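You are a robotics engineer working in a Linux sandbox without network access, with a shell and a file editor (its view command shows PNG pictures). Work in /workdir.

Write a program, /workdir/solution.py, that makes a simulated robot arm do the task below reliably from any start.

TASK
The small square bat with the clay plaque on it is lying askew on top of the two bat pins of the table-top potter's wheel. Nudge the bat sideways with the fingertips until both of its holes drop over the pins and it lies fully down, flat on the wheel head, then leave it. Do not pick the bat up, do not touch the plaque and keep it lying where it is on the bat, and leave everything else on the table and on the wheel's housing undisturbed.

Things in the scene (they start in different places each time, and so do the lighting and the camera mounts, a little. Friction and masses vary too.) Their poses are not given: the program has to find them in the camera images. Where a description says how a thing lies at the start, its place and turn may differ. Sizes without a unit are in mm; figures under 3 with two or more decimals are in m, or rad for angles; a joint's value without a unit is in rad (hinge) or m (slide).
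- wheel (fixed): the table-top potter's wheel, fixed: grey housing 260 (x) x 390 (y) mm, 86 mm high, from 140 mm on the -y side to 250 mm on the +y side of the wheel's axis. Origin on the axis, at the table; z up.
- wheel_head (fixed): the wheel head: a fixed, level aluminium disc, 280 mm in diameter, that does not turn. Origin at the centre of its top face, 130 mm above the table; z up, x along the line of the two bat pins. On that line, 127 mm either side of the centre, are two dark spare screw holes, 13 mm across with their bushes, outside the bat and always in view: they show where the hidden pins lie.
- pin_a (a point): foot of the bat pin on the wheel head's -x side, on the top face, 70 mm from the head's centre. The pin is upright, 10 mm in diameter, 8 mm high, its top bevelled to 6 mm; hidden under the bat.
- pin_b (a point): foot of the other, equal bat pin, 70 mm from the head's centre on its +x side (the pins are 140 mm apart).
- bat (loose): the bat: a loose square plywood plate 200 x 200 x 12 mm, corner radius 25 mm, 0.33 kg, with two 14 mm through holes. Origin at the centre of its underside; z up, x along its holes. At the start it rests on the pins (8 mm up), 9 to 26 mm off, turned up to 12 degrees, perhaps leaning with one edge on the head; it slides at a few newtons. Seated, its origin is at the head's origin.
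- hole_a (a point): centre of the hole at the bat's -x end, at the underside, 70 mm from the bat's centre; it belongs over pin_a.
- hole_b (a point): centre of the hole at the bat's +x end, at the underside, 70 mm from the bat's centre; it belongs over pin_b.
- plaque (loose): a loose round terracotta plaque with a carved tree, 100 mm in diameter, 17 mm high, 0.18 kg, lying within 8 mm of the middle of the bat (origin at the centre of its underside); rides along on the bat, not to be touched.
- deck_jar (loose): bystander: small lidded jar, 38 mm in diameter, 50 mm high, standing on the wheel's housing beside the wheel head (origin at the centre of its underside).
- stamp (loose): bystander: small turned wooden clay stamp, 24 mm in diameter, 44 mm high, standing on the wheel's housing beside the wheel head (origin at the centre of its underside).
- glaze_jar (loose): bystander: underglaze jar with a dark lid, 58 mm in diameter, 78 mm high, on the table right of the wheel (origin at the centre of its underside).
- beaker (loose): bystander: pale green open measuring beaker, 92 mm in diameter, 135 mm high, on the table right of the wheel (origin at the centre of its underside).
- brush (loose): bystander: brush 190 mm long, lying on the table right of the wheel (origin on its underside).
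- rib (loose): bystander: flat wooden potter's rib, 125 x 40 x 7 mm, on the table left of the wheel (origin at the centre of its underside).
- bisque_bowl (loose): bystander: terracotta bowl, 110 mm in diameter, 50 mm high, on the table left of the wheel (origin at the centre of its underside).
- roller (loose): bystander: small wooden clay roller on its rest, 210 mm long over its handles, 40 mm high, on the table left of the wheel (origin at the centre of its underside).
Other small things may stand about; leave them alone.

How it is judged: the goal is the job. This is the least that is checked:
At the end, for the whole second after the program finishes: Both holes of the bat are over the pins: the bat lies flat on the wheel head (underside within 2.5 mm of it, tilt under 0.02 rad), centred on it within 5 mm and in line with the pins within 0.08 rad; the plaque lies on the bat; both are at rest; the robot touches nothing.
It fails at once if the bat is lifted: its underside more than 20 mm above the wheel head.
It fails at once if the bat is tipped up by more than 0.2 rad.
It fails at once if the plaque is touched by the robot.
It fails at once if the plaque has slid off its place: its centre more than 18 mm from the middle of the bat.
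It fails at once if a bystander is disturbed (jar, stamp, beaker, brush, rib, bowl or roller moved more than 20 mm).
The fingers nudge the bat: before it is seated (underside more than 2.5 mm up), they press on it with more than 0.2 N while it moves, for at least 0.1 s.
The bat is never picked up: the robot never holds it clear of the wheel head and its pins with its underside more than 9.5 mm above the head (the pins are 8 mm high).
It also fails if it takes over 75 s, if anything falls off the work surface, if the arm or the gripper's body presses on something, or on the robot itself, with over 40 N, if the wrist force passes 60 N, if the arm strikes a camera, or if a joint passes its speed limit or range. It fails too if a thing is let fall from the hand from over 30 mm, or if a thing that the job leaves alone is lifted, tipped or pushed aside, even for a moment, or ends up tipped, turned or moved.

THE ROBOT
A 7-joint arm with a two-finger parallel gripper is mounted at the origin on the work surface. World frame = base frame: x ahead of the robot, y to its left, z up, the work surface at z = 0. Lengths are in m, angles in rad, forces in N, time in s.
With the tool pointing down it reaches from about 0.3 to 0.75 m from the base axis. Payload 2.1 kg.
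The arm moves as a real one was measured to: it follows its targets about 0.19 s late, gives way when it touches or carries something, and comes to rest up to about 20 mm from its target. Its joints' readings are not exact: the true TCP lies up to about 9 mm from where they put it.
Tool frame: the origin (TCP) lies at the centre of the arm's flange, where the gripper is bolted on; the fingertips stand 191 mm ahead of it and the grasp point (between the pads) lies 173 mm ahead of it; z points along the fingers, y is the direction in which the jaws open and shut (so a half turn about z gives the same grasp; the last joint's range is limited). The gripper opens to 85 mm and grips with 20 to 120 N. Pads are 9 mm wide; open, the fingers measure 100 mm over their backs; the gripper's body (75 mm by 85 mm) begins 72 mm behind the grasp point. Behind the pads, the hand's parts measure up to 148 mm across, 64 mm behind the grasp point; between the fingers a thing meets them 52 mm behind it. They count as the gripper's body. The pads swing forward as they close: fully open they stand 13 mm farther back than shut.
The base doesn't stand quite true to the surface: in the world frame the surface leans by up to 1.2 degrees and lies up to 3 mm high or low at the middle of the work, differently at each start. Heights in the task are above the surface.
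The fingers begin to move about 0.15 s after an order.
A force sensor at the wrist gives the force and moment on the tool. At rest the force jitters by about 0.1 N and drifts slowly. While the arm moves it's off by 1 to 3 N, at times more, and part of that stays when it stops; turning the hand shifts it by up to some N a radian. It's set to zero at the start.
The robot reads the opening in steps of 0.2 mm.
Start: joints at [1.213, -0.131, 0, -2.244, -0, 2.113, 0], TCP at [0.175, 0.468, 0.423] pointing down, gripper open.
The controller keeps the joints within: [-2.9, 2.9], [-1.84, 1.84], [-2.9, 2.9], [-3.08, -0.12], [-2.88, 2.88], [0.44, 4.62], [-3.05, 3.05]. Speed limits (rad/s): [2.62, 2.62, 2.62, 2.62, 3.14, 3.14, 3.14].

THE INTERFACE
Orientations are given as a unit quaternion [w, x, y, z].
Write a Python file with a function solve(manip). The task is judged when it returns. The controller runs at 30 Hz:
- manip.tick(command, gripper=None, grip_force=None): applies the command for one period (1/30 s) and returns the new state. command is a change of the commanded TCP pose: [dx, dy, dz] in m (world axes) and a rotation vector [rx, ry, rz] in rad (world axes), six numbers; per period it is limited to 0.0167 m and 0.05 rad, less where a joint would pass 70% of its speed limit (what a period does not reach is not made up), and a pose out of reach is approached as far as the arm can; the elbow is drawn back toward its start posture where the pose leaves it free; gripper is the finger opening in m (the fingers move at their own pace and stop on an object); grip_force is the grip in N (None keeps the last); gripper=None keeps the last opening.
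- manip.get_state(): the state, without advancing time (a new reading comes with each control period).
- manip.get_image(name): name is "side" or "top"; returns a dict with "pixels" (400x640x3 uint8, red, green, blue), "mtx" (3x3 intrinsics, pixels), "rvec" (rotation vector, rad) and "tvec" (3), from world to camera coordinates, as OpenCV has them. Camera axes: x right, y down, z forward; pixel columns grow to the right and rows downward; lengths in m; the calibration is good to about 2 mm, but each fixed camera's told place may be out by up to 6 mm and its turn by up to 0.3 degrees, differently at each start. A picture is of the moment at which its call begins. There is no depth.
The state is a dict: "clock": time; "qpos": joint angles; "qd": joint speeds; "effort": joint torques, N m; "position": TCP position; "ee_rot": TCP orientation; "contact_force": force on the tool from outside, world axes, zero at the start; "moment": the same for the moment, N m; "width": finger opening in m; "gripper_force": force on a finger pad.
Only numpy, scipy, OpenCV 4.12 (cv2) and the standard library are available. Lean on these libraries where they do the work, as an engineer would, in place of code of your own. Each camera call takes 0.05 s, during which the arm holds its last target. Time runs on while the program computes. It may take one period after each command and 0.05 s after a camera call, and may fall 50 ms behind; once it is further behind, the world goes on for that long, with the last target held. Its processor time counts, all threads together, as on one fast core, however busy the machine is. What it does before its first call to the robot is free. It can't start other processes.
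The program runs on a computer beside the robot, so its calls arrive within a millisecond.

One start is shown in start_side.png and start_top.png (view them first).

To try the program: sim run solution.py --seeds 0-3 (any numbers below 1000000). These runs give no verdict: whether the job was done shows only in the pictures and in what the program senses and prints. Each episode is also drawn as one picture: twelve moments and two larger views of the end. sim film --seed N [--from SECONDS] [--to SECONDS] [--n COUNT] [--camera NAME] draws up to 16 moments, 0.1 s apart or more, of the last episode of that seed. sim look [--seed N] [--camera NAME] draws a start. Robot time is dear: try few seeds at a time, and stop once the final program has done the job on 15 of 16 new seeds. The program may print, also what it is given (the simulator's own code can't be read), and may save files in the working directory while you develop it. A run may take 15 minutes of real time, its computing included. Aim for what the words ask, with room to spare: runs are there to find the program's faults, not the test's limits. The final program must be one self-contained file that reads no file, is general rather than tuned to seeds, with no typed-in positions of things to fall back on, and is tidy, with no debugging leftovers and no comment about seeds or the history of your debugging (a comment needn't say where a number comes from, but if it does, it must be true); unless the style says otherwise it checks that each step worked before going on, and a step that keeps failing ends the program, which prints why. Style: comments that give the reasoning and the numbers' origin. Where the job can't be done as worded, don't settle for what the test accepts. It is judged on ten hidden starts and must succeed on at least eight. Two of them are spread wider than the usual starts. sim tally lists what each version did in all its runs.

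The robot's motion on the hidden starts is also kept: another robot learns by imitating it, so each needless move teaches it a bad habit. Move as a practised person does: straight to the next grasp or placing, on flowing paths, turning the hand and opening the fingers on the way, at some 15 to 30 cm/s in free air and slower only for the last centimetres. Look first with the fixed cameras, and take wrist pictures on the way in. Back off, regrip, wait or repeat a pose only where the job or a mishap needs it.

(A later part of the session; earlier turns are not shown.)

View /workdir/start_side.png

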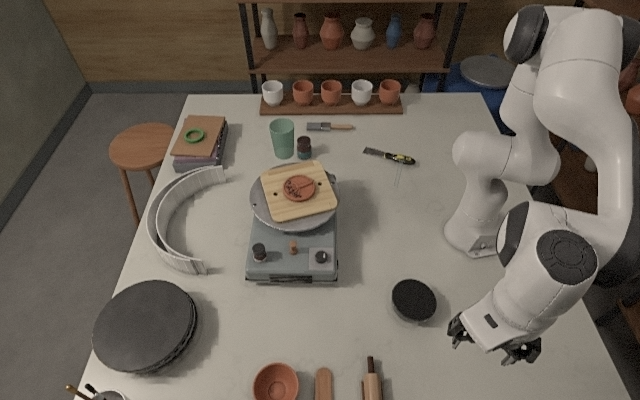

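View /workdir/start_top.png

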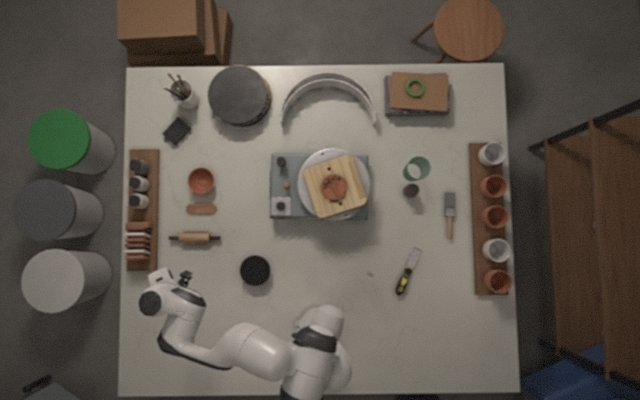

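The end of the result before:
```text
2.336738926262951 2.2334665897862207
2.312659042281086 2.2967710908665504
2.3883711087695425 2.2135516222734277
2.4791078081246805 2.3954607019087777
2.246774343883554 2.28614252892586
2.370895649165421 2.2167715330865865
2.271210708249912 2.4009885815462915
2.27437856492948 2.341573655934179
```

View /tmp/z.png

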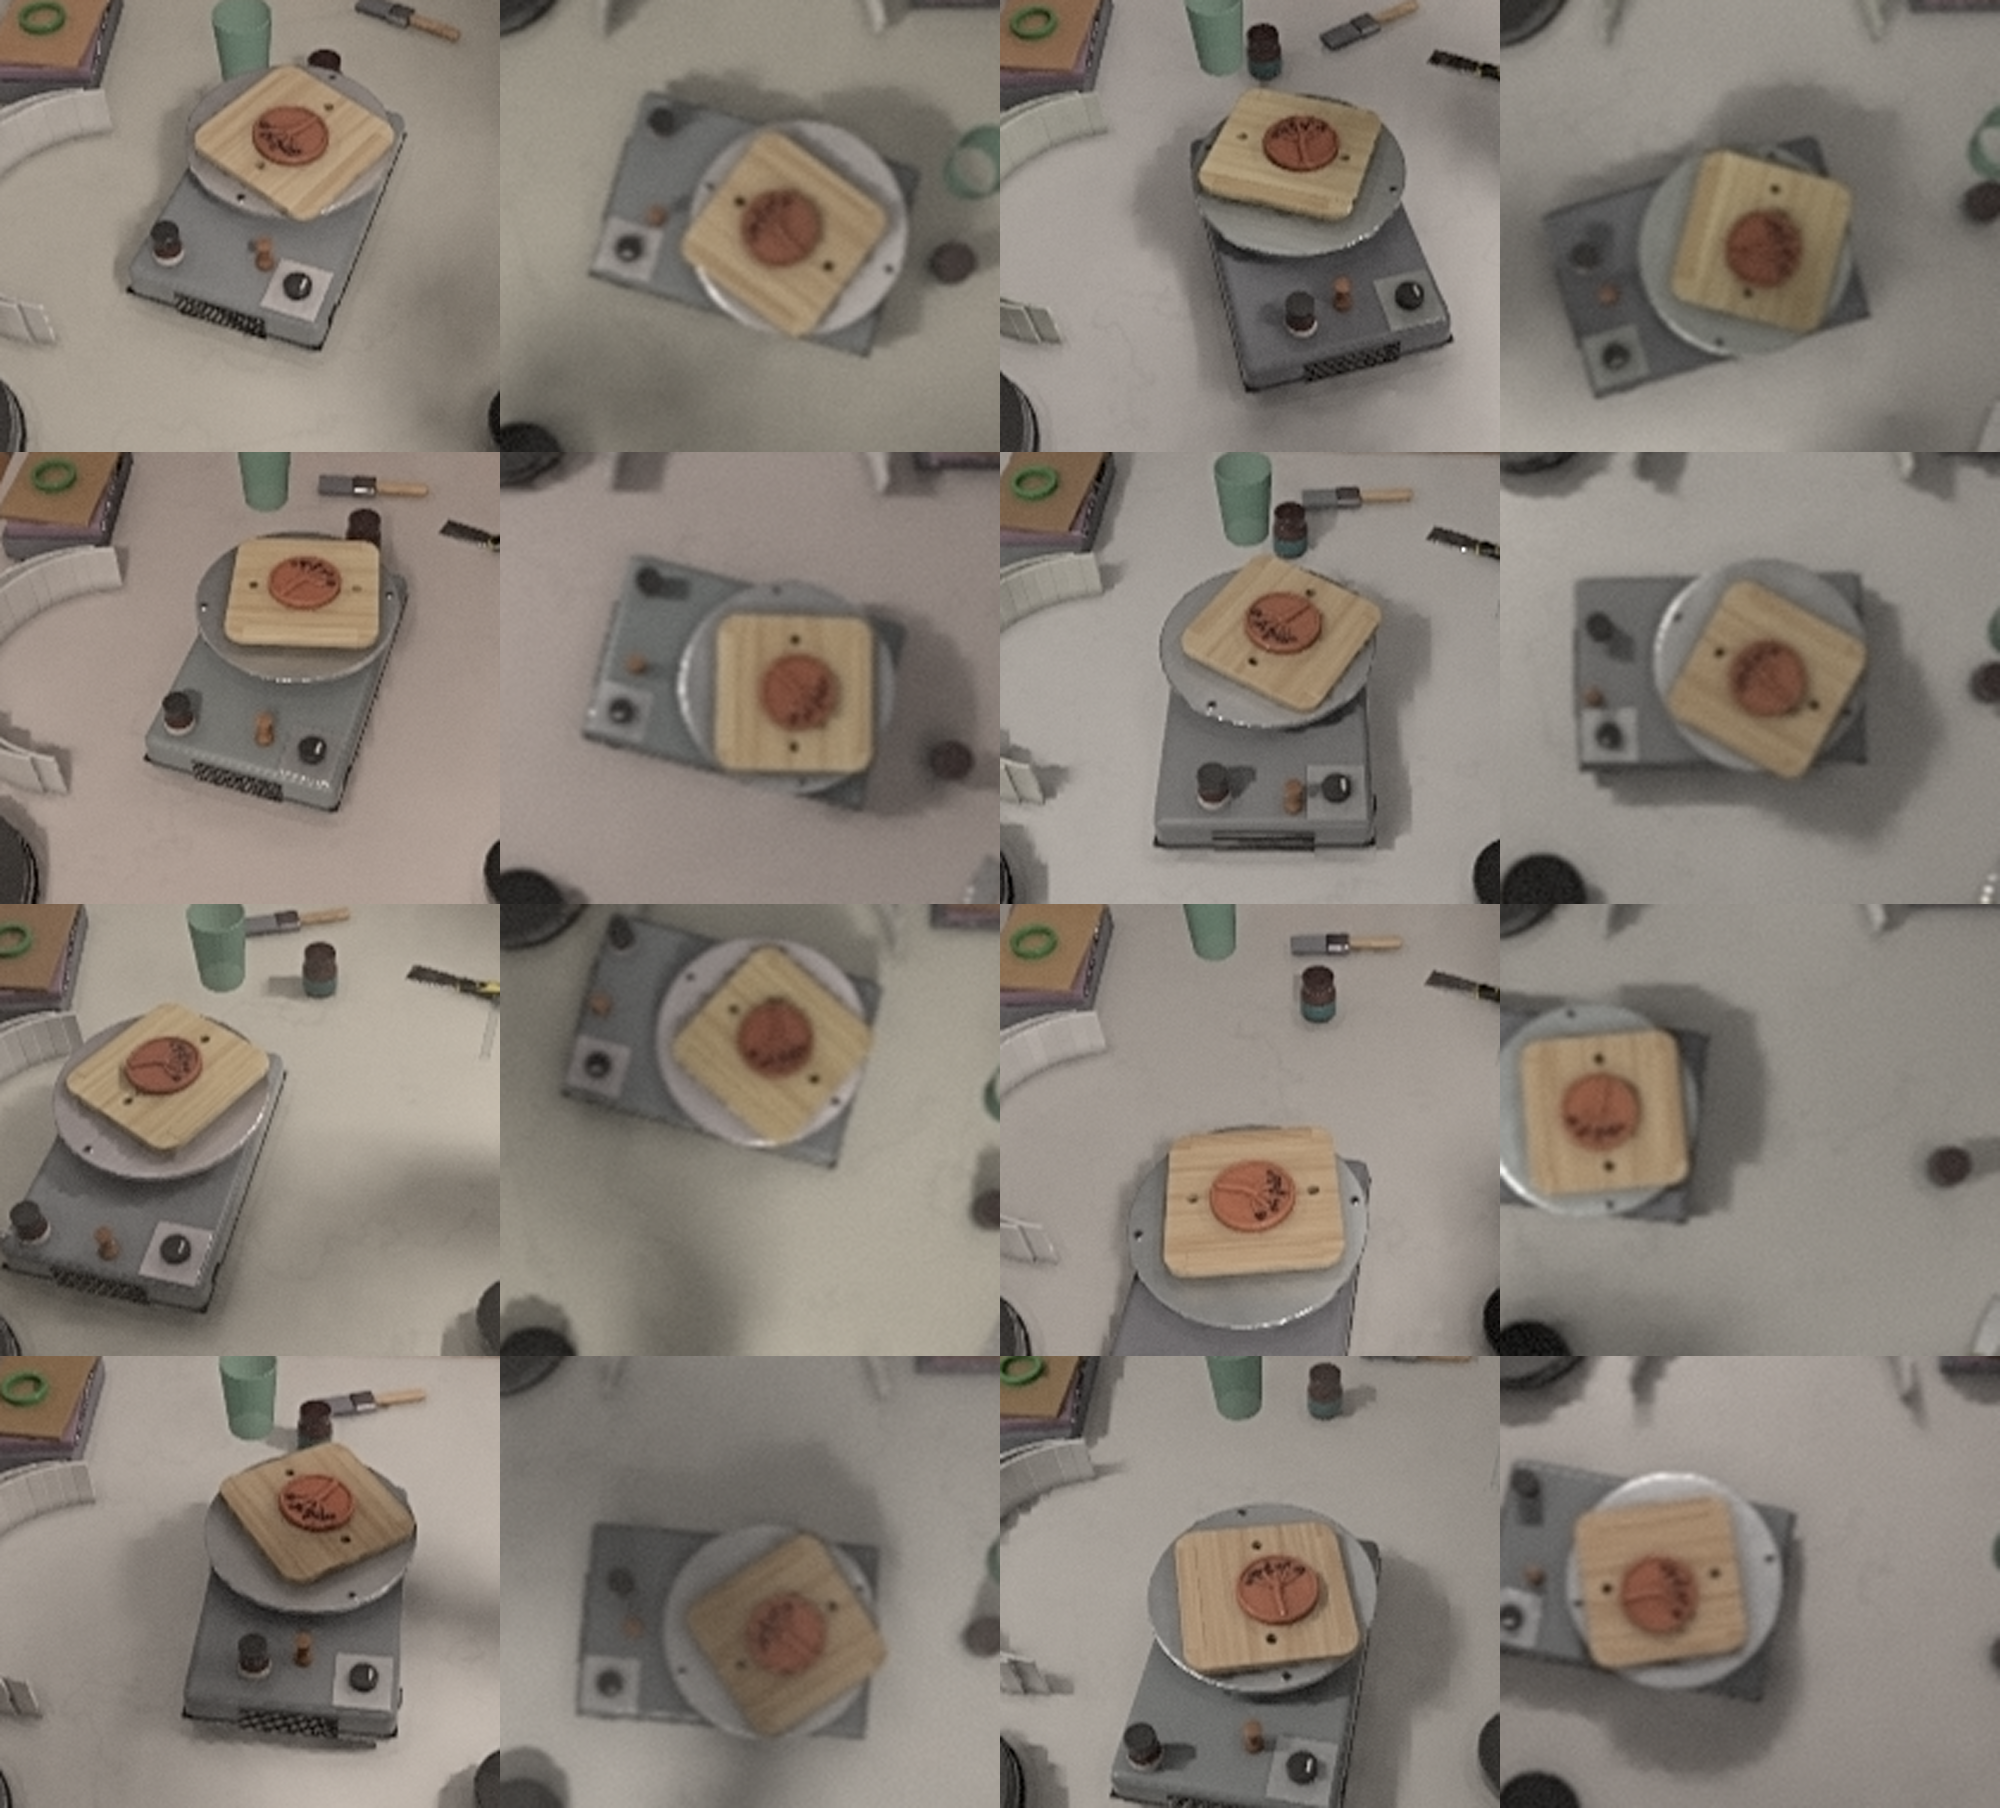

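```bash
cd /workdir; cat > dev/v1.py <<'E'
import cv2,pickle,numpy as np
def proj(i,P):
    R=cv2.Rodrigues(np.asarray(i['rvec'],float))[0];q=(P@R.T+np.ravel(i['tvec']))@np.asarray(i['mtx']).T
    return q[...,:2]/q[...,2:]
def rect(i,c,z,half,res,img=None):
    g=np.arange(-half,half,res);X,Y=np.meshgrid(c[0]+g,c[1]+g)
    uv=proj(i,np.dstack([X,Y,X*0+z])).astype(np.float32)
    return cv2.remap(i['pixels'] if img is None else img,uv[...,0],uv[...,1],cv2.INTER_CUBIC)
rows=[]
for s in (0,1,6,4):
    d=pickle.load(open(f'data/s{s}.pkl','rb'))
    t=rect(d['top'][0],(.5,0),.15,.35,.004).astype(float)
    w=(t[...,0]+t[...,1])/2-t[...,2]
    m=(w>28).astype(np.uint8);n,l,st,ce=cv2.connectedComponentsWithStats(m);k=1+np.argmax(st[1:,4]);c=np.array([.15,-.35])+ce[k]*.004
    print(s,c)
    r=[]
    for n in('top','side'):
        a=rect(d[n][0],c,.13,.18,.00072)
        f=a.astype(float);w=(f[...,0]+f[...,1])/2-f[...,2]
        r+=[a[...,::-1],cv2.cvtColor(np.clip(w*4,0,255).astype(np.uint8),cv2.COLOR_GRAY2BGR)]
    rows.append(cv2.hconcat(r))
cv2.imwrite('/tmp/z.png',cv2.vconcat(rows))
E
python3 dev/v1.py
```

View /tmp/z.png

```text
0 [ 0.52365811 -0.10108134]
1 [ 0.51579256 -0.05031115]
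6 [ 0.48090397 -0.15492702]
4 [ 0.64966147 -0.06640445]
```

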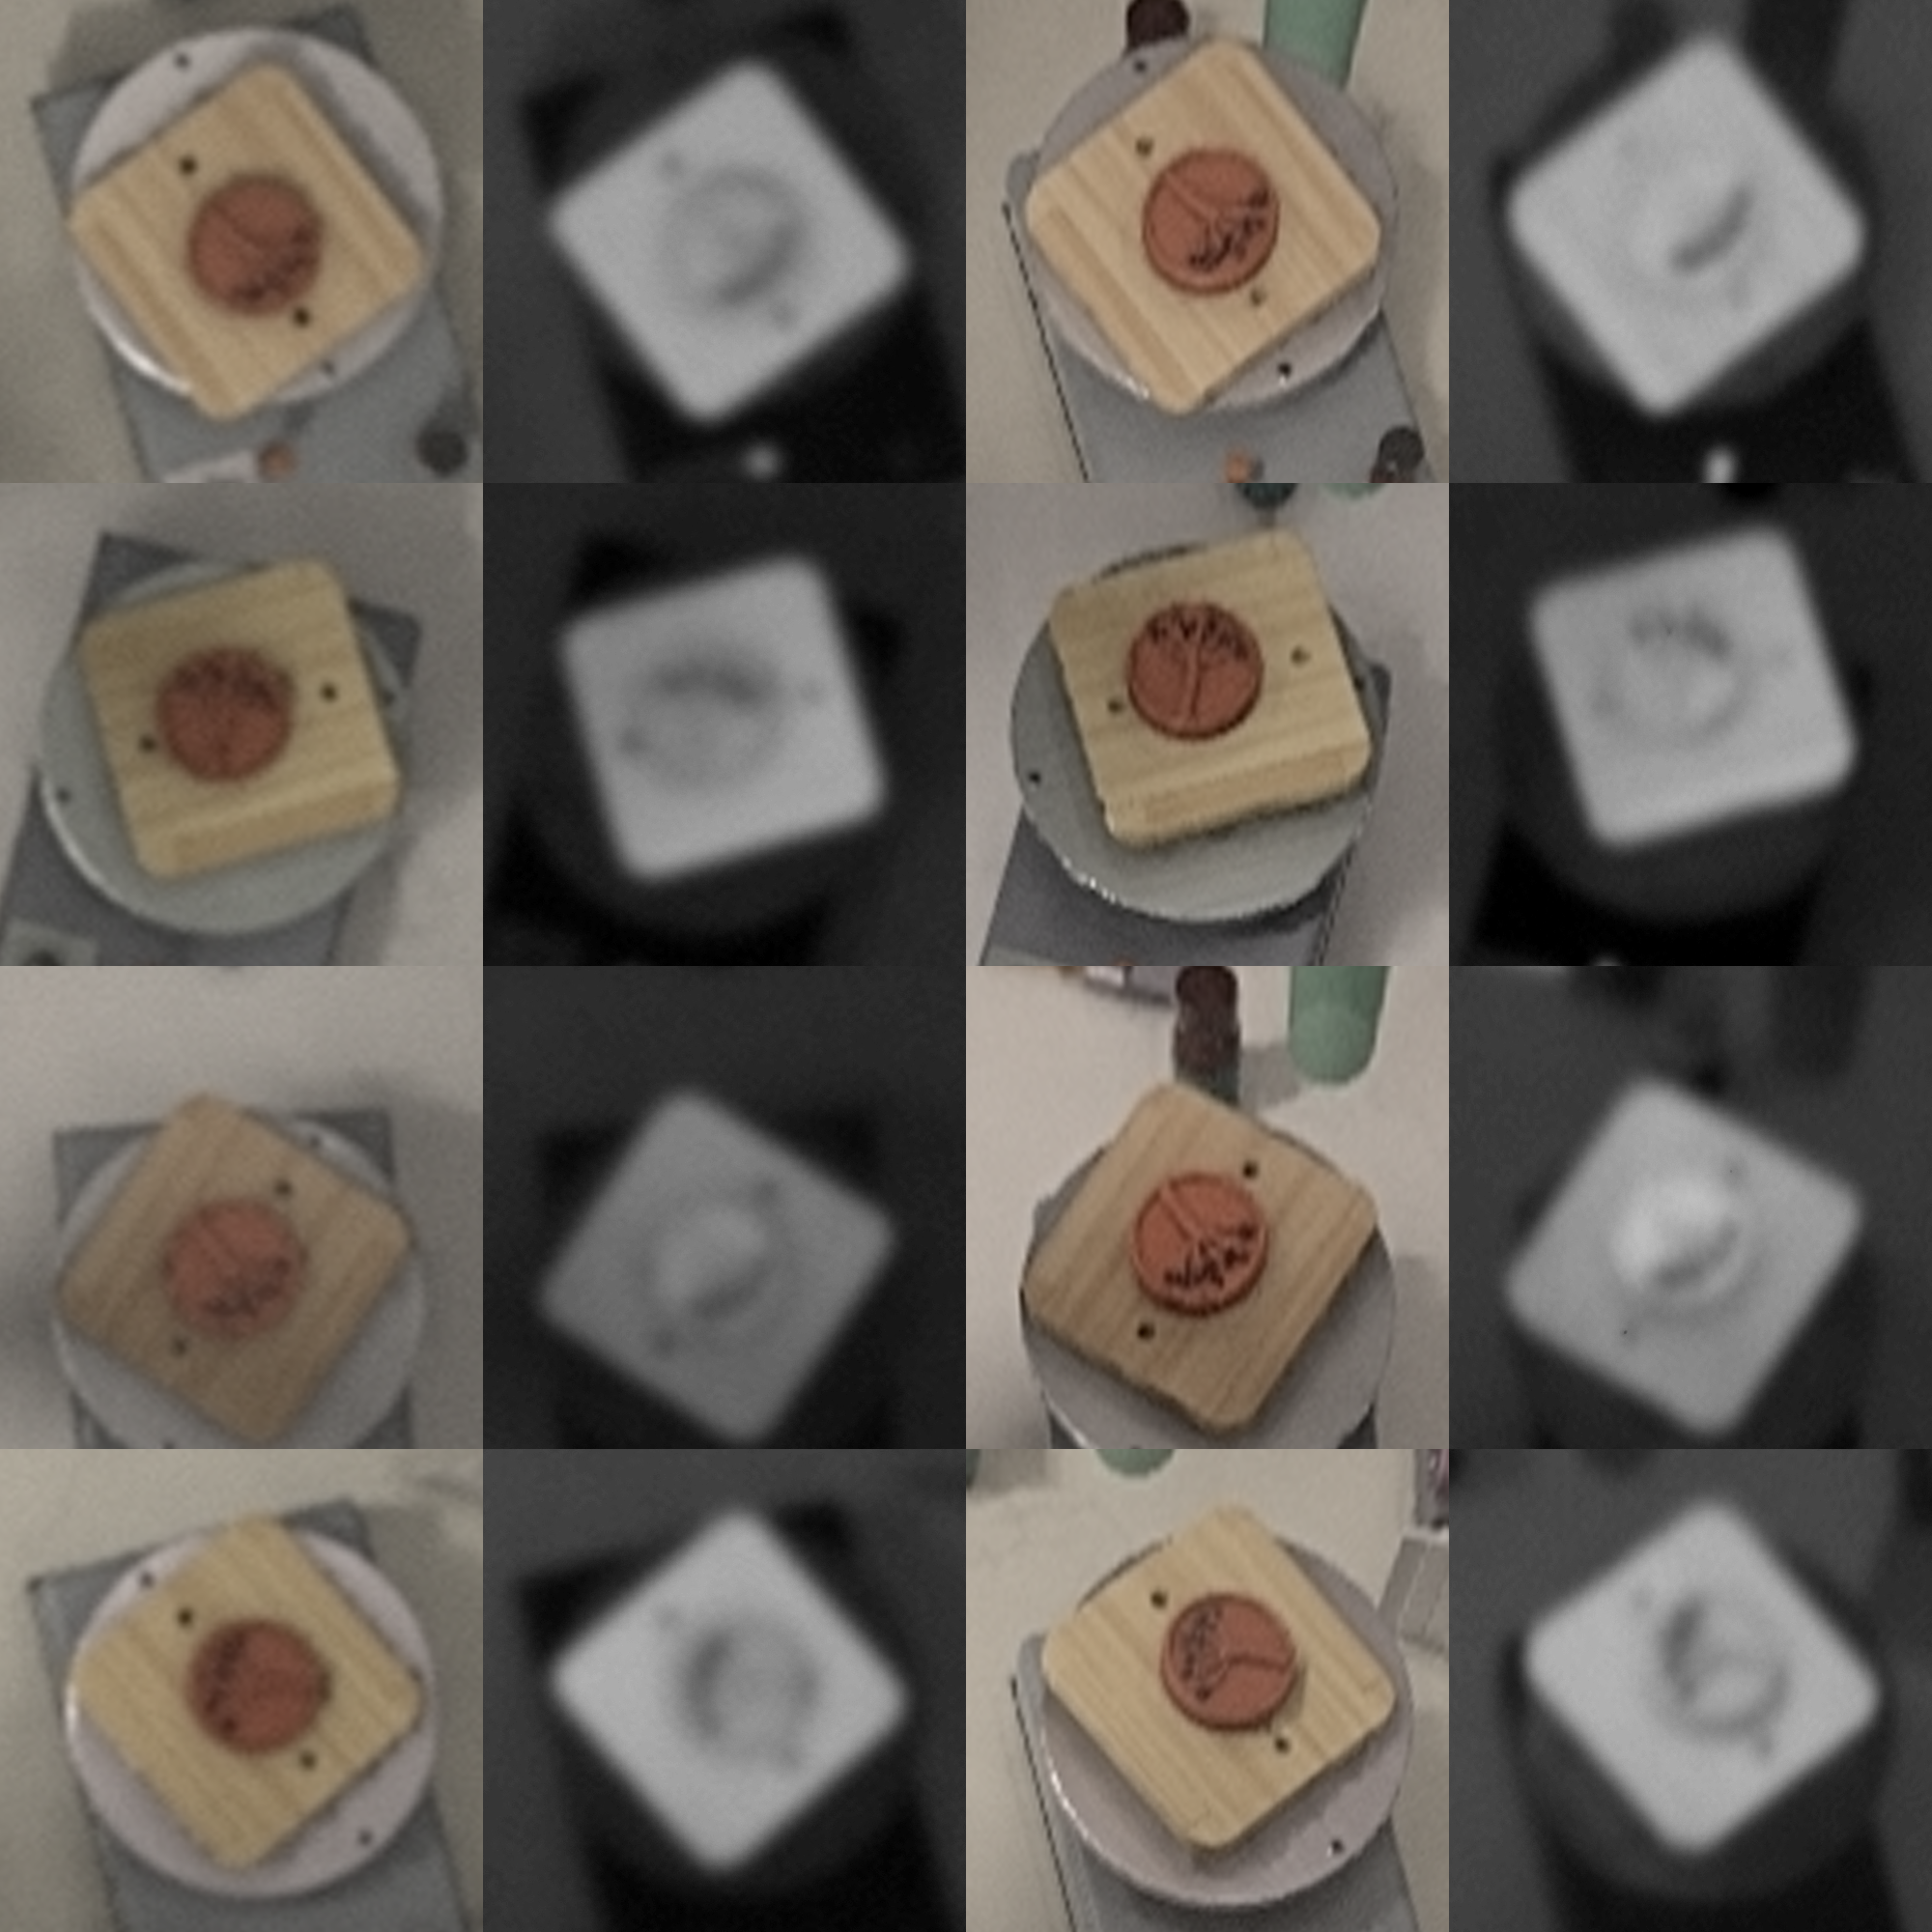

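```bash
cd /workdir; cat > dev/vision.py <<'E'
import cv2
import numpy as np
from scipy.optimize import least_squares
from scipy.spatial.transform import Rotation

cv2.setNumThreads(1)

HEAD_Z, HEAD_R, SCREW_X = 0.130, 0.140, 0.127
PIN_X, PIN_H = 0.070, 0.008
BAT_HALF, BAT_T, BAT_CORNER = 0.100, 0.012, 0.025
NORMALS = np.array([[1.0, 0, 0], [0, 1, 0], [-1, 0, 0], [0, -1, 0]])
UP = np.array([0.0, 0, 1])


class Failure(Exception):
    """A step that cannot be done; the message says why."""


def unit(v):
    return v / np.linalg.norm(v, axis=-1, keepdims=True)


def turn(yaw, tilt_x=0.0, tilt_y=0.0):
    """A turn about z followed by a small tilt about the parent frame's x and y."""
    c, s = np.cos(yaw), np.sin(yaw)
    tilt = cv2.Rodrigues(np.array([tilt_x, tilt_y, 0.0]))[0]
    return tilt @ np.array([[c, -s, 0], [s, c, 0], [0, 0, 1]])


def place(pose, points):
    """Points of a body, given in its parent frame; pose = x, y, z, yaw, tilt_x, tilt_y."""
    return points @ turn(*pose[3:]).T + pose[:3]


def sample(image, uv):
    uv = uv.astype(np.float32)
    return cv2.remap(image, uv[..., 0], uv[..., 1], cv2.INTER_CUBIC,
                     borderMode=cv2.BORDER_REPLICATE)


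def peaks(rows):
    """Sub-sample offset from the middle, and height, of each row's maximum."""
    k = np.clip(rows.argmax(1), 1, rows.shape[1] - 2)
    a, b, c = (rows[np.arange(len(rows)), k + d] for d in (-1, 0, 1))
    inside = (b >= a) & (b >= c)
    shift = 0.5 * (a - c) / np.minimum(a - 2 * b + c, -1e-6)
    return k + np.clip(shift, -1, 1) - (rows.shape[1] - 1) / 2, b * inside


class Camera:
    def __init__(self, shots):
        self.K = np.asarray(shots[0]["mtx"], float)
        self.R = cv2.Rodrigues(np.asarray(shots[0]["rvec"], float))[0]
        self.told = -self.R.T @ np.ravel(shots[0]["tvec"])
        self.centre = self.told.copy()
        self.load(np.mean([s["pixels"] for s in shots], axis=0))

    def load(self, pixels):
        rgb = pixels.astype(np.float32)
        self.rgb = rgb
        self.grey = cv2.transform(rgb, np.array([[0.299, 0.587, 0.114]]))
        self.yellow = cv2.transform(rgb, np.array([[0.5, 0.5, -1.0]]))

    def project(self, points):
        q = (points - self.centre) @ (self.K @ self.R).T
        return q[..., :2] / q[..., 2:]

    def plan_view(self, image, middle, half, step):
        """The image laid out on the level plane through middle; also the cells' places."""
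        ticks = np.arange(-round(half / step), round(half / step) + 1) * step
        x, y = np.meshgrid(ticks, ticks)
        cells = np.dstack([x, y, 0 * x]) + middle
        return sample(image, self.project(cells)), cells

    def find_edges(self, image, points, tangents, outward, reach, signed):
        """Strongest step across each model point: pixel, image normal and strength."""
        uv = self.project(points)
        along = unit(self.project(points + 1e-3 * tangents) - uv)
        normal = along[:, ::-1] * [1, -1]
        normal *= np.sign(np.sum(normal * (self.project(points + 1e-3 * outward) - uv), 1))[:, None]
        ticks = np.arange(-reach - 2, reach + 2.01, 0.5)
        line = uv[:, None] + ticks[:, None] * normal[:, None]
        profile = sum(sample(image, line + d * along[:, None]) for d in (-1, 0, 1)) / 3
        slope = -cv2.GaussianBlur(np.gradient(profile, 0.5, axis=1), (9, 1), 2.0 if signed else 1.0)[:, 4:-4]
        offset, strength = peaks(slope if signed else abs(slope))
        return uv + 0.5 * offset[:, None] * normal, normal, strength

    def dark_spots(self, middle, half, step):
        """Plan view of how much each place looks like a small dark hole."""
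        view, cells = self.plan_view(self.grey, middle, half, step)
        view = cv2.GaussianBlur(np.log(np.maximum(view, 5)), (0, 0), 0.003 / step)
        xx, xy, yy = (cv2.Sobel(view, -1, i, 2 - i) / 4 * (0.005 / step) ** 2 for i in (2, 1, 0))
        return (xx + yy) / 2 - np.hypot((xx - yy) / 2, xy), cells

    def find_spot(self, near, reach):
        score, cells = self.dark_spots(near, reach + 0.008, 0.0005)
        score[np.linalg.norm(cells - near, axis=2) > reach] = -1
        k = np.unravel_index(score.argmax(), score.shape)
        inside = np.linalg.norm(cells[k] - near) < reach - 0.0007
        return self.project(cells[k]), score[k] * inside


EDGE_ID = np.repeat(np.arange(4), 13)
EDGE_OUT = NORMALS[EDGE_ID]
EDGE_ALONG = np.cross(UP, EDGE_OUT)
EDGE_TOP = BAT_HALF * EDGE_OUT + np.tile(np.linspace(-0.066, 0.066, 13), 4)[:, None] * EDGE_ALONG + BAT_T * UP
HOLES = np.array([[-PIN_X, 0, BAT_T], [PIN_X, 0, BAT_T]])
SCREWS = np.array([[-SCREW_X, 0, 0], [SCREW_X, 0, 0]])
RIM_OUT = np.array([[np.cos(a), np.sin(a), 0] for a in np.arange(72) * np.pi / 36])


def find_bat(top):
    """Rough world pose of the bat: the yellow 200 mm square with a red middle."""
    step = 0.004
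    middle = np.array([0.5, 0, HEAD_Z + PIN_H + BAT_T])
    yellow, cells = top.plan_view(top.yellow, middle, 0.48, step)
    rgb = top.plan_view(top.rgb, middle, 0.48, step)[0]
    red = cv2.blur(rgb[..., 0] - rgb[..., 1], (15, 15))
    best = (np.inf, None)
    for level in range(8, 60, 3):
        for blob in cv2.findContours((yellow > level).astype(np.uint8), cv2.RETR_LIST, cv2.CHAIN_APPROX_SIMPLE)[0]:
            (u, v), size, angle = cv2.minAreaRect(blob)
            size = np.array(size) * step
            misfit = abs(size - 2 * BAT_HALF).sum() + abs(np.sqrt(cv2.contourArea(blob)) * step - 2 * BAT_HALF)
            if misfit < min(best[0], 0.04) and red[round(v), round(u)] > 1.2 * red[round(v), round(u) - 19]:
                best = misfit, np.r_[cells[round(v), round(u)] - BAT_T * UP, np.radians(angle), 0, 0]
    if best[1] is None:
        raise Failure("the bat is not in the top camera's picture")
    bat = best[1]
    darkness = [sum(top.find_spot(place(bat, s * PIN_X * n + BAT_T * UP), 0.007)[1] for s in (-1, 1)) for n in NORMALS[:2]]
    bat[3] += np.pi / 2 * np.argmax(darkness)
    return bat


def outline(cam, to_world, depth):
    """The bat's outline as the camera sees it, in the bat's frame."""
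    points = to_world(EDGE_TOP)
    outward = to_world(EDGE_TOP + EDGE_OUT) - points
    facing = np.sum(outward * (cam.centre - points), 1) > 0
    return EDGE_TOP - (facing * depth[EDGE_ID] * BAT_T)[:, None] * UP


def measure_outline(cam, to_world, depth, reach):
    model = outline(cam, to_world, depth)
    points = to_world(model)
    return cam.find_edges(cam.yellow, points, to_world(model + EDGE_ALONG) - points,
                          to_world(model + EDGE_OUT) - points, reach, True)


def hidden_by_bat(cam, bat_to_world, points, margin):
    corners = np.array([[x, y, z] for a, b in ((1, 0.85), (0.85, 1)) for x in (-a, a) for y in (-b, b) for z in (0, BAT_T / BAT_HALF)]) * BAT_HALF
    hull = cv2.convexHull(cam.project(bat_to_world(corners)).astype(np.float32))
    return np.array([cv2.pointPolygonTest(hull, (float(u), float(v)), True) > -margin for u, v in cam.project(points)])


def find_head(cams, bat):
    """Rough world pose of the head, by a vote of its rim and screw holes in both views."""
    step, half = 0.002, 0.19
    middle = bat[:3] - PIN_H * UP
    n = round(0.044 / step)
    rim_vote, spots = 0, 0
    for cam in cams:
        view, cells = cam.plan_view(cam.grey, middle, half, step)
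        cover = np.zeros(cam.grey.shape, np.uint8)
        corners = np.array([[x, y, z] for a, b in ((1, 0.85), (0.85, 1)) for x in (-a, a) for y in (-b, b) for z in (0, BAT_T / BAT_HALF)]) * BAT_HALF
        cv2.fillConvexPoly(cover, cv2.convexHull(np.round(cam.project(place(bat, corners))).astype(np.int32)), 1)
        free = 1 - sample(cover, cam.project(cells))
        spots = spots + np.clip(cam.dark_spots(middle, half, step)[0], 0, 0.12) * free
        view = cv2.GaussianBlur(np.log(np.maximum(view, 5)), (0, 0), 1.0)
        gx, gy = cv2.Sobel(view, -1, 1, 0) / 8, cv2.Sobel(view, -1, 0, 1) / 8
        free = cv2.erode(free, np.ones((5, 5)))
        c = len(view) // 2
        for ox, oy, _ in RIM_OUT:
            i, j = c + round(oy * HEAD_R / step), c + round(ox * HEAD_R / step)
            w = np.s_[i - n:i + n + 1, j - n:j + n + 1]
            radial = abs(gx[w] * ox + gy[w] * oy) - abs(gx[w] * oy - gy[w] * ox)
            rim_vote = rim_vote + np.clip(radial, 0, 0.03) * free[w] / (0.03 * len(RIM_OUT))
    spots = cv2.dilate(spots, np.ones((3, 3)))
    yaws = bat[3] + np.arange(-0.4, 0.4, 0.01)
    votes = []
    for yaw in yaws:
        i, j = round(np.sin(yaw) * SCREW_X / step), round(np.cos(yaw) * SCREW_X / step)
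        votes.append(rim_vote + 1.5 * sum(spots[c + s * i - n:c + s * i + n + 1, c + s * j - n:c + s * j + n + 1] for s in (-1, 1)))
    k, i, j = np.unravel_index(np.argmax(votes), np.shape(votes))
    return np.r_[cells[c + i - n, c + j - n], yaws[k], 0, 0]


def survey(top, side, log=None):
    cams = (top, side)
    bat = find_bat(top)
    # x: head 0:6, bat 6:12 (world at first), cam shifts 12:18, depth 18:22
    x = np.r_[np.zeros(6), bat, np.zeros(6), np.full(4, 0.7)]
    prior = np.r_[np.zeros(6), 0, 0, HEAD_Z + PIN_H, 0, 0, 0, np.zeros(6), np.full(4, 0.7)]
    sigma = np.r_[np.full(6, 1e-4), 9, 9, 0.003, 9, 0.06, 0.06, 0.005, 0.005, 0.003, np.full(3, 0.004), np.full(4, 0.15)]

    def setup(x):
        for cam, shift in zip(cams, x[12:18].reshape(2, 3)):
            cam.centre = cam.told + shift
        return lambda p: place(x[:6], place(x[6:12], p))

    def refine(x, reach, with_head):
        to_world = setup(x)
        seen = []
        for cam in cams:
            uv, normal, strength = measure_outline(cam, to_world, x[18:], reach)
            seen.append((cam, "edge", None, uv, normal, (strength > 0.5 * np.median(strength)) / 0.4))
            if not with_head:
                continue
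            rim = place(x[:6], HEAD_R * RIM_OUT)
            out = RIM_OUT @ turn(*x[3:6]).T
            uv, normal, strength = cam.find_edges(cam.grey, rim, np.cross(UP, out), out, 1.5, False)
            seen.append((cam, "head", HEAD_R * RIM_OUT, uv, normal, ((strength > 2.5) & ~hidden_by_bat(cam, to_world, rim, 3)) / 1.0))
            marks = [("head", p, place(x[:6], p)) for p in SCREWS]
            if cam is top:
                marks += [("bat", p, to_world(p - 0.004 * UP)) for p in HOLES]
            for kind, p, world in marks:
                uv, score = cam.find_spot(world, 0.006)
                ok = score > 0.015 and (kind == "bat" or not hidden_by_bat(cam, to_world, world[None], 1.0)[0])
                seen.append((cam, kind, np.array([p, p]), np.array([uv, uv]), np.eye(2), np.full(2, ok / 0.2 * min(1, score / 0.05))))
                if log is not None: log.append((cam is top, kind, round(float(score), 3), ok))

        def misfits(x):
            to_world = setup(x)
            out = []
            for cam, kind, model, uv, normal, weight in seen:
                world = (to_world(outline(cam, to_world, x[18:])) if kind == "edge" else
                         to_world(model) if kind == "bat" else place(x[:6], model))
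                out.append(np.sum((cam.project(world) - uv) * normal, 1) * weight)
            return out

        def residual(x):
            r = np.concatenate(misfits(x))
            return np.r_[r / (1 + (r / 2) ** 2) ** 0.25, (x - prior) / sigma]
        x = least_squares(residual, x, x_scale=np.minimum(sigma, 0.01), method="lm", max_nfev=100).x
        if log is not None: log.append((seen, misfits(x)))
        setup(x)
        return x

    for reach in (7, 3):
        x = refine(x, reach, False)
    bat = x[6:12].copy()
    head = find_head(cams, bat)
    back = turn(-head[3])
    x[:6] = head
    x[6:12] = np.r_[back @ (bat[:3] - head[:3]), bat[3] - head[3], (back @ np.r_[bat[4:], 0])[:2]]
    prior[:12] = 0, 0, HEAD_Z, 0, 0, 0, 0, 0, PIN_H, 0, 0, 0
    sigma[:12] = 9, 9, 0.003, 9, 0.01, 0.01, 9, 9, 0.0005, 9, 0.08, 0.004
    for _ in range(2):
        if log is not None: log.clear()
        x = refine(x, 3, True)
    return x
E
cat > dev/v2.py <<'E'
import sys,pickle,time;sys.path.insert(0,'dev')
from vision import *
np.set_printoptions(precision=1,suppress=True,linewidth=200)
tiles=[]
for s in range(8):
    d=pickle.load(open(f'data/s{s}.pkl','rb'))
    top,side=Camera(d['top']),Camera(d['side']);log=[];t=time.time()
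    x=survey(top,side,log)
    print(s,'t%.2f'%(time.time()-t),'head',x[:6]*1e3,'bat',x[6:12]*1e3,'cam',x[12:18]*1e3,x[18:]*10)
    seen,mis=log[-1];print('   ',[(l[2],bool(l[3])) for l in log[:-1]])
    print('   ',[np.round(m/np.maximum(a[5],1e-9),2).tolist() if len(m)==2 else (int((a[5]>0).sum()),round(float(np.std((m/np.maximum(a[5],1e-9))[a[5]>0])),2)) for a,m in zip(seen,mis)])
    for cam in (top,side):
        c=cam.project(x[:3]);h=42 if cam is top else 56;k=500/(2*h);o=c-h
        im=cv2.warpAffine(cam.rgb,np.array([[k,0,-k*o[0]],[0,k,-k*o[1]]]),(500,500),flags=cv2.INTER_CUBIC).clip(0,255).astype(np.uint8)[...,::-1].copy()
        for a in seen:
            if a[0] is cam:
                for uv,w in zip(a[3],a[5]):
                    if w>0: cv2.circle(im,tuple(np.round((uv-o)*k).astype(int)),2,(0,255,0),-1)
        for P in (place(x[:6],HEAD_R*RIM_OUT),place(x[:6],SCREWS),place(x[:6],place(x[6:12],np.r_[EDGE_TOP,HOLES]))):
            for uv in cam.project(P): cv2.circle(im,tuple(np.round((uv-o)*k).astype(int)),1,(0,0,255),-1)
        tiles.append(im)
cv2.imwrite('/tmp/z.png',cv2.vconcat([cv2.hconcat(tiles[i:i+4]) for i in range(0,16,4)]))
E
python3 dev/v2.py
```

View /tmp/z.png

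```text
0 t1.65 head [ 529.5 -120.5  129.7 1127.6    9.6    0.9] bat [  14.4   16.3    8.  -196.8  -55.4   -0.9] cam [-3.9  0.3 -0.9  2.5 -0.2  2.1] [5.9 7.1 7.  7. ]
    [(0.337, True), (0.222, True), (0.6, True), (0.551, True), (0.533, True), (0.98, True)]
    [(52, 0.09), (56, 0.35), [-0.07, 0.09], [-0.44, 0.09], [0.07, -0.04], [-0.14, -0.07], (52, 0.12), (53, 0.57), [0.24, 0.15], [0.06, 0.57]]
1 t1.61 head [ 506.3  -42.6  128.6 2849.6   -5.1   10.6] bat [-13.4  16.7   7.8  14.  -71.6  -1.3] cam [ 2.5 -8.2  0.2 -1.6  5.2  2.2] [6.6 7.  7.  7.5]
    [(0.258, True), (0.292, True), (0.498, True), (0.384, True), (0.505, True), (0.787, True)]
    [(52, 0.11), (53, 0.46), [0.06, -0.01], [0.0, 0.12], [0.21, -0.22], [0.2, -0.02], (52, 0.12), (42, 0.43), [-0.02, 0.24], [0.29, 0.64]]
2 t5.61 head [ 531.6 -102.5  130.7 3286.1    6.1   -3.3] bat [  11.1    4.8    7.9 -148.1  -72.    -0.6] cam [ 0.9  3.3 -3.8 -0.6 -2.1  5.5] [7.2 7.  7.  7.5]
    [(0.199, True), (0.178, True), (0.572, True), (0.461, True), (0.449, True), (0.314, True)]
    [(52, 0.08), (56, 0.52), [-0.46, 0.23], [-0.34, 0.52], [0.03, -0.15], [0.27, -0.07], (52, 0.1), (53, 0.47), [-0.05, 1.1], [-0.0, 0.85]]
3 t1.84 head [ 533.6  -45.1  130.6 1080.    -2.   -15.2] bat [-16.3  13.9   8.    5.9 -69.5  -0.2] cam [ 0.1  2.7 -1.5 -0.1 -1.7  1.7] [8.1 6.2 7.  7. ]
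    [(0.312, True), (0.27, True), (0.404, True), (0.579, True), (0.0, False), (0.827, True)]
    [(52, 0.1), (52, 0.36), [0.1, 0.16], [-0.23, -0.03], [0.02, 0.09], [0.08, 0.07], (52, 0.17), (44, 0.51), [-0.0, 0.0], [-0.09, 0.88]]
4 t1.88 head [663.  -51.6 126.  864.4  -0.1   3.9] bat [-16.9  -1.9   8.3  -1.2  80.   -1.8] cam [ 2.6  0.8  3.6 -1.6 -0.5  0.8] [5.3 6.3 6.9 7. ]
    [(0.296, True), (0.278, True), (0.501, True), (0.365, True), (-0.0, False), (0.654, True)]
    [(52, 0.08), (60, 0.31), [-0.17, 0.47], [-0.11, 0.14], [-0.01, -0.22], [-0.08, -0.11], (52, 0.11), (46, 0.48), [-0.0, 0.0], [0.1, 0.02]]
5 t1.70 head [554.6 151.1 130.6 197.5   4.6   0.7] bat [  -9.5  -17.1    7.7 -112.7   81.2    0.3] cam [ 0.6  0.  -0.9 -0.4 -0.   0.5] [7.  8.5 6.8 7. ]
    [(0.263, True), (0.276, True), (0.607, True), (0.556, True), (0.997, True), (0.833, True)]
    [(52, 0.13), (56, 0.51), [-0.07, 0.29], [-0.05, 0.19], [0.11, -0.1], [0.11, -0.18], (52, 0.09), (51, 0.61), [0.0, 0.35], [0.23, 0.36]]
6 t1.06 head [ 480.7  -85.2  129.6 2011.3   -1.5    9.9] bat [-15.1  14.4   8.1 141.4 -67.   -0.8] cam [ 0.7  4.2  1.  -0.4 -2.7 -1.1] [6.3 7.  7.  6.1]
    [(0.181, True), (0.215, True), (0.291, True), (0.226, True), (0.0, False), (0.791, True)]
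    [(52, 0.12), (52, 0.44), [0.13, 0.04], [-0.14, 0.3], [0.12, -0.14], [0.04, 0.17], (52, 0.12), (39, 0.45), [-0.0, -0.0], [0.04, 0.75]]
7 t1.19 head [ 532.7   66.   131.  1830.3    9.8   -5.3] bat [ 16.1  -1.3   8.1 -90.3 -68.4  -2.4] cam [ 1.   2.  -0.2 -0.6 -1.3 -1.5] [5.2 7.  7.  7. ]
    [(0.28, True), (0.265, True), (0.466, True), (0.673, True), (0.556, True), (0.944, True)]
    [(52, 0.08), (59, 0.35), [0.03, -0.22], [-0.15, -0.18], [-0.02, 0.06], [-0.11, 0.07], (52, 0.13), (52, 0.53), [-0.15, 0.36], [-0.08, 0.38]]
```

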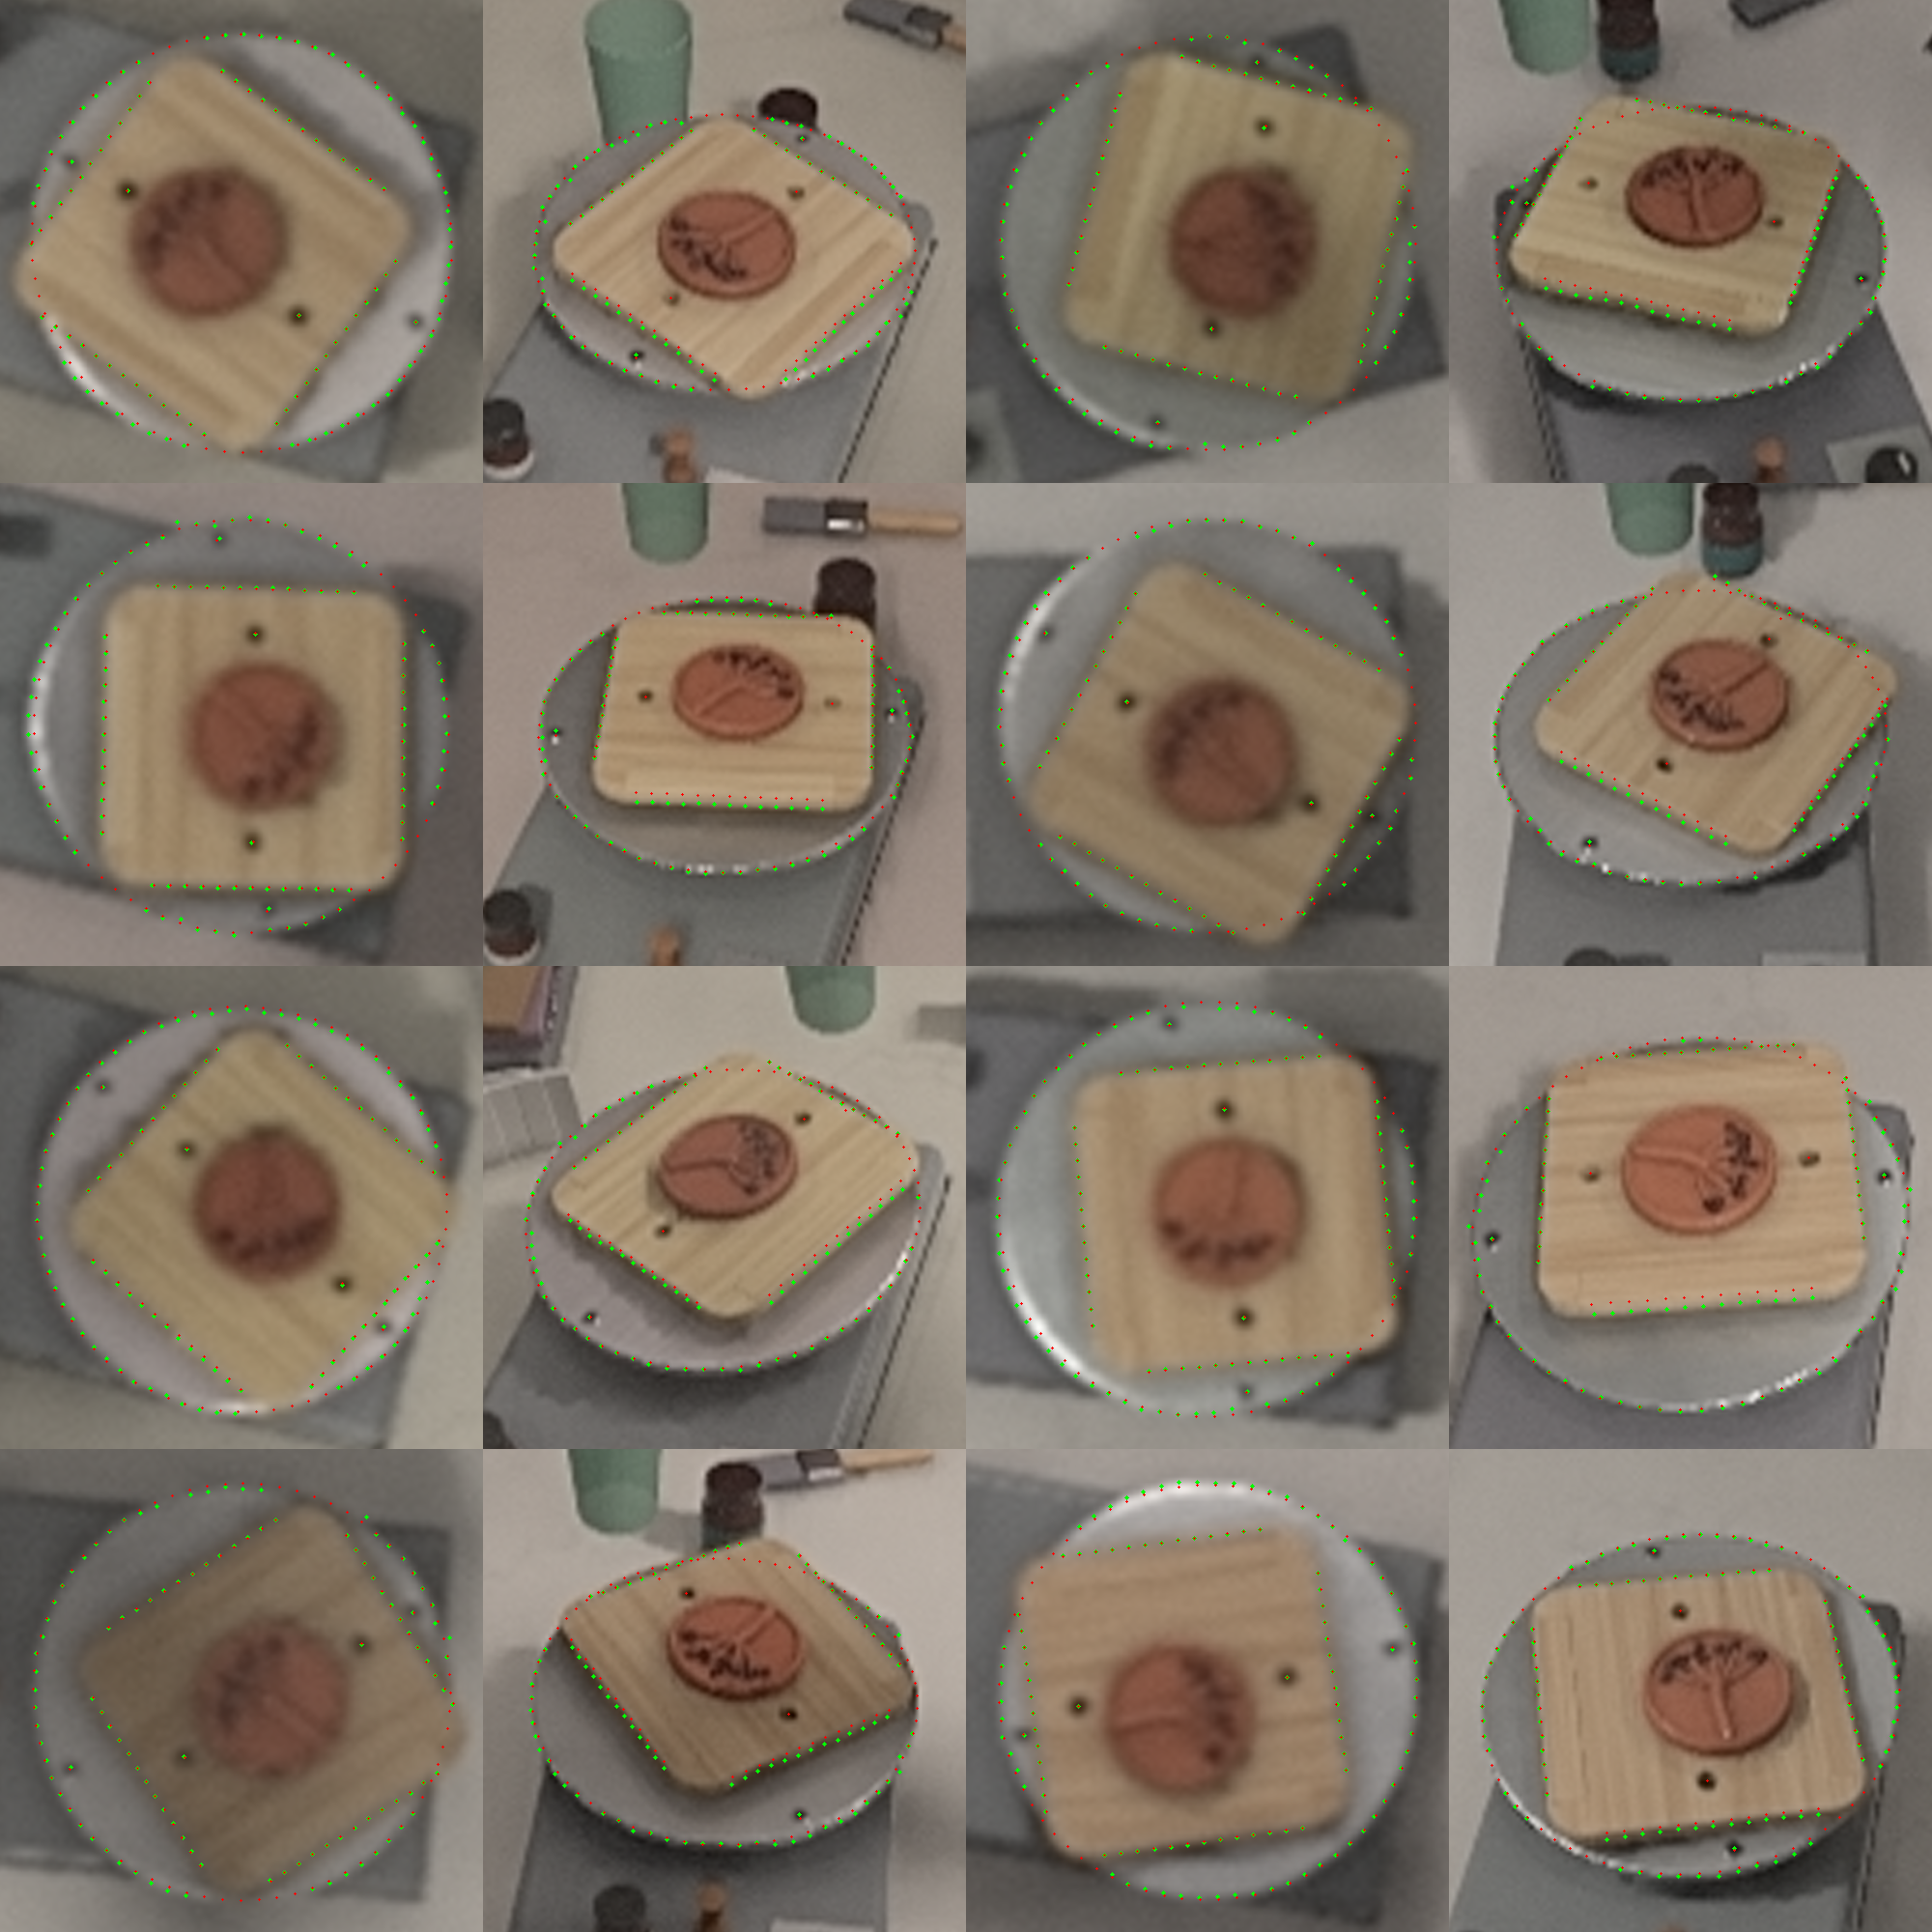

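```bash
cd /workdir; cat dev/vision.py > dev/e1.py; cat >> dev/e1.py <<'E'

import pickle
def solve(m):
    shots={n:[m.get_image(n) for _ in range(2)] for n in("top","side")}
    top,side=Camera(shots['top']),Camera(shots['side'])
    x=survey(top,side)
    head,bat=x[:6],x[6:12]
    print(np.round(x*1e3,1))
    s=m.get_state();L=[];I=[]
    rot=lambda s:Rotation.from_quat(s['ee_rot'],scalar_first=True)
    S=dict(p=s['position'].copy(),r=rot(s),s=s)
    def go(p,r,g=None,tag=''):
        S['s']=m.tick(np.r_[p-S['p'],(r*S['r'].inv()).as_rotvec()],g);S['p']=p.copy();S['r']=r
        L.append(dict(S['s'],cmd=p.copy(),cr=r.as_quat(),tag=tag))
    def snap(tag): I.append((tag,m.get_state(),m.get_image('side'),m.get_image('top')))
    def move(p,r,T,g=None,tag=''):
        p0,r0=S['p'].copy(),S['r'];n=int(T*30)
        for k in range(1,n+1):
            u=k/n;u=u*u*(3-2*u);go(p0+u*(p-p0),Rotation.from_rotvec(u*(r*r0.inv()).as_rotvec())*r0,g,tag)
    def hold(T,g=None,tag=''):
        for _ in range(int(T*30)): go(S['p'],S['r'],g,tag)
    k=np.argmax(NORMALS@bat[:3]);n=turn(*head[3:])@turn(bat[3])@NORMALS[k];n[2]=0
    t=np.cross(UP,n)
    if t@S['r'].as_matrix()[:,1]<0:t=-t
    r=Rotation.from_matrix(np.c_[np.cross(t,-UP),t,-UP])
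    p=place(head,place(bat,NORMALS[k]*.118));p[2]=head[2]+.191
    move(p+[0,0,.06],r,3,None,'fly');hold(1,None,'hold');snap('open')
    hold(1.5,0.04,'close');snap('half');hold(1.5,0.0,'close');snap('shut')
    f0=S['s']['contact_force'].copy()
    for i in range(200):
        go(S['p']-[0,0,.0007],r,None,'down')
        if i%20==0:snap('down')
        if S['s']['contact_force'][2]-f0[2]>5:break
    hold(.5,None,'touch');snap('touch');z=S['s']['position'][2]
    for i in range(100):
        go(S['p']+[0,0,.0003],r,None,'up')
        if S['s']['position'][2]>z+.002:break
    hold(.5,None,'lifted');snap('lifted');f0=S['s']['contact_force'].copy()
    for i in range(110):
        go(S['p']-n*.0005,r,None,'push')
        if i%10==0:snap('push')
        if np.linalg.norm(S['s']['contact_force']-f0)>12:break
    hold(.5,None,'end');snap('end')
    move(S['p']+n*.03+[0,0,.06],r,1,None,'away');hold(.5);snap('away')
    pickle.dump(dict(L=L,I=I,x=x,shots=shots,n=n),open('data/e1.pkl','wb'))
E
sim run dev/e1.py --seeds 2; ls pics
```

```text
seed 2: ran (24.28 s, 2.22 s of it while the program computed)
  peaks (forces smoothed over 0.04 s; joint_speed as a share of its limit): {'wrist_N': 12.94, 'joint_speed': 0.24}
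  printed:
    [ 5.3160e+02 -1.0250e+02  1.3070e+02  3.2861e+03  6.1000e+00 -3.3000e+00
      1.1100e+01  4.8000e+00  7.9000e+00 -1.4810e+02 -7.2000e+01 -6.0000e-01
      9.0000e-01  3.3000e+00 -3.8000e+00 -6.0000e-01 -2.1000e+00  5.5000e+00
      7.2110e+02  7.0000e+02  7.0000e+02  7.5450e+02]
seed 2 drawn, picture: /workdir/pics/film_9_2.png
1 run
film_9_2.png
```

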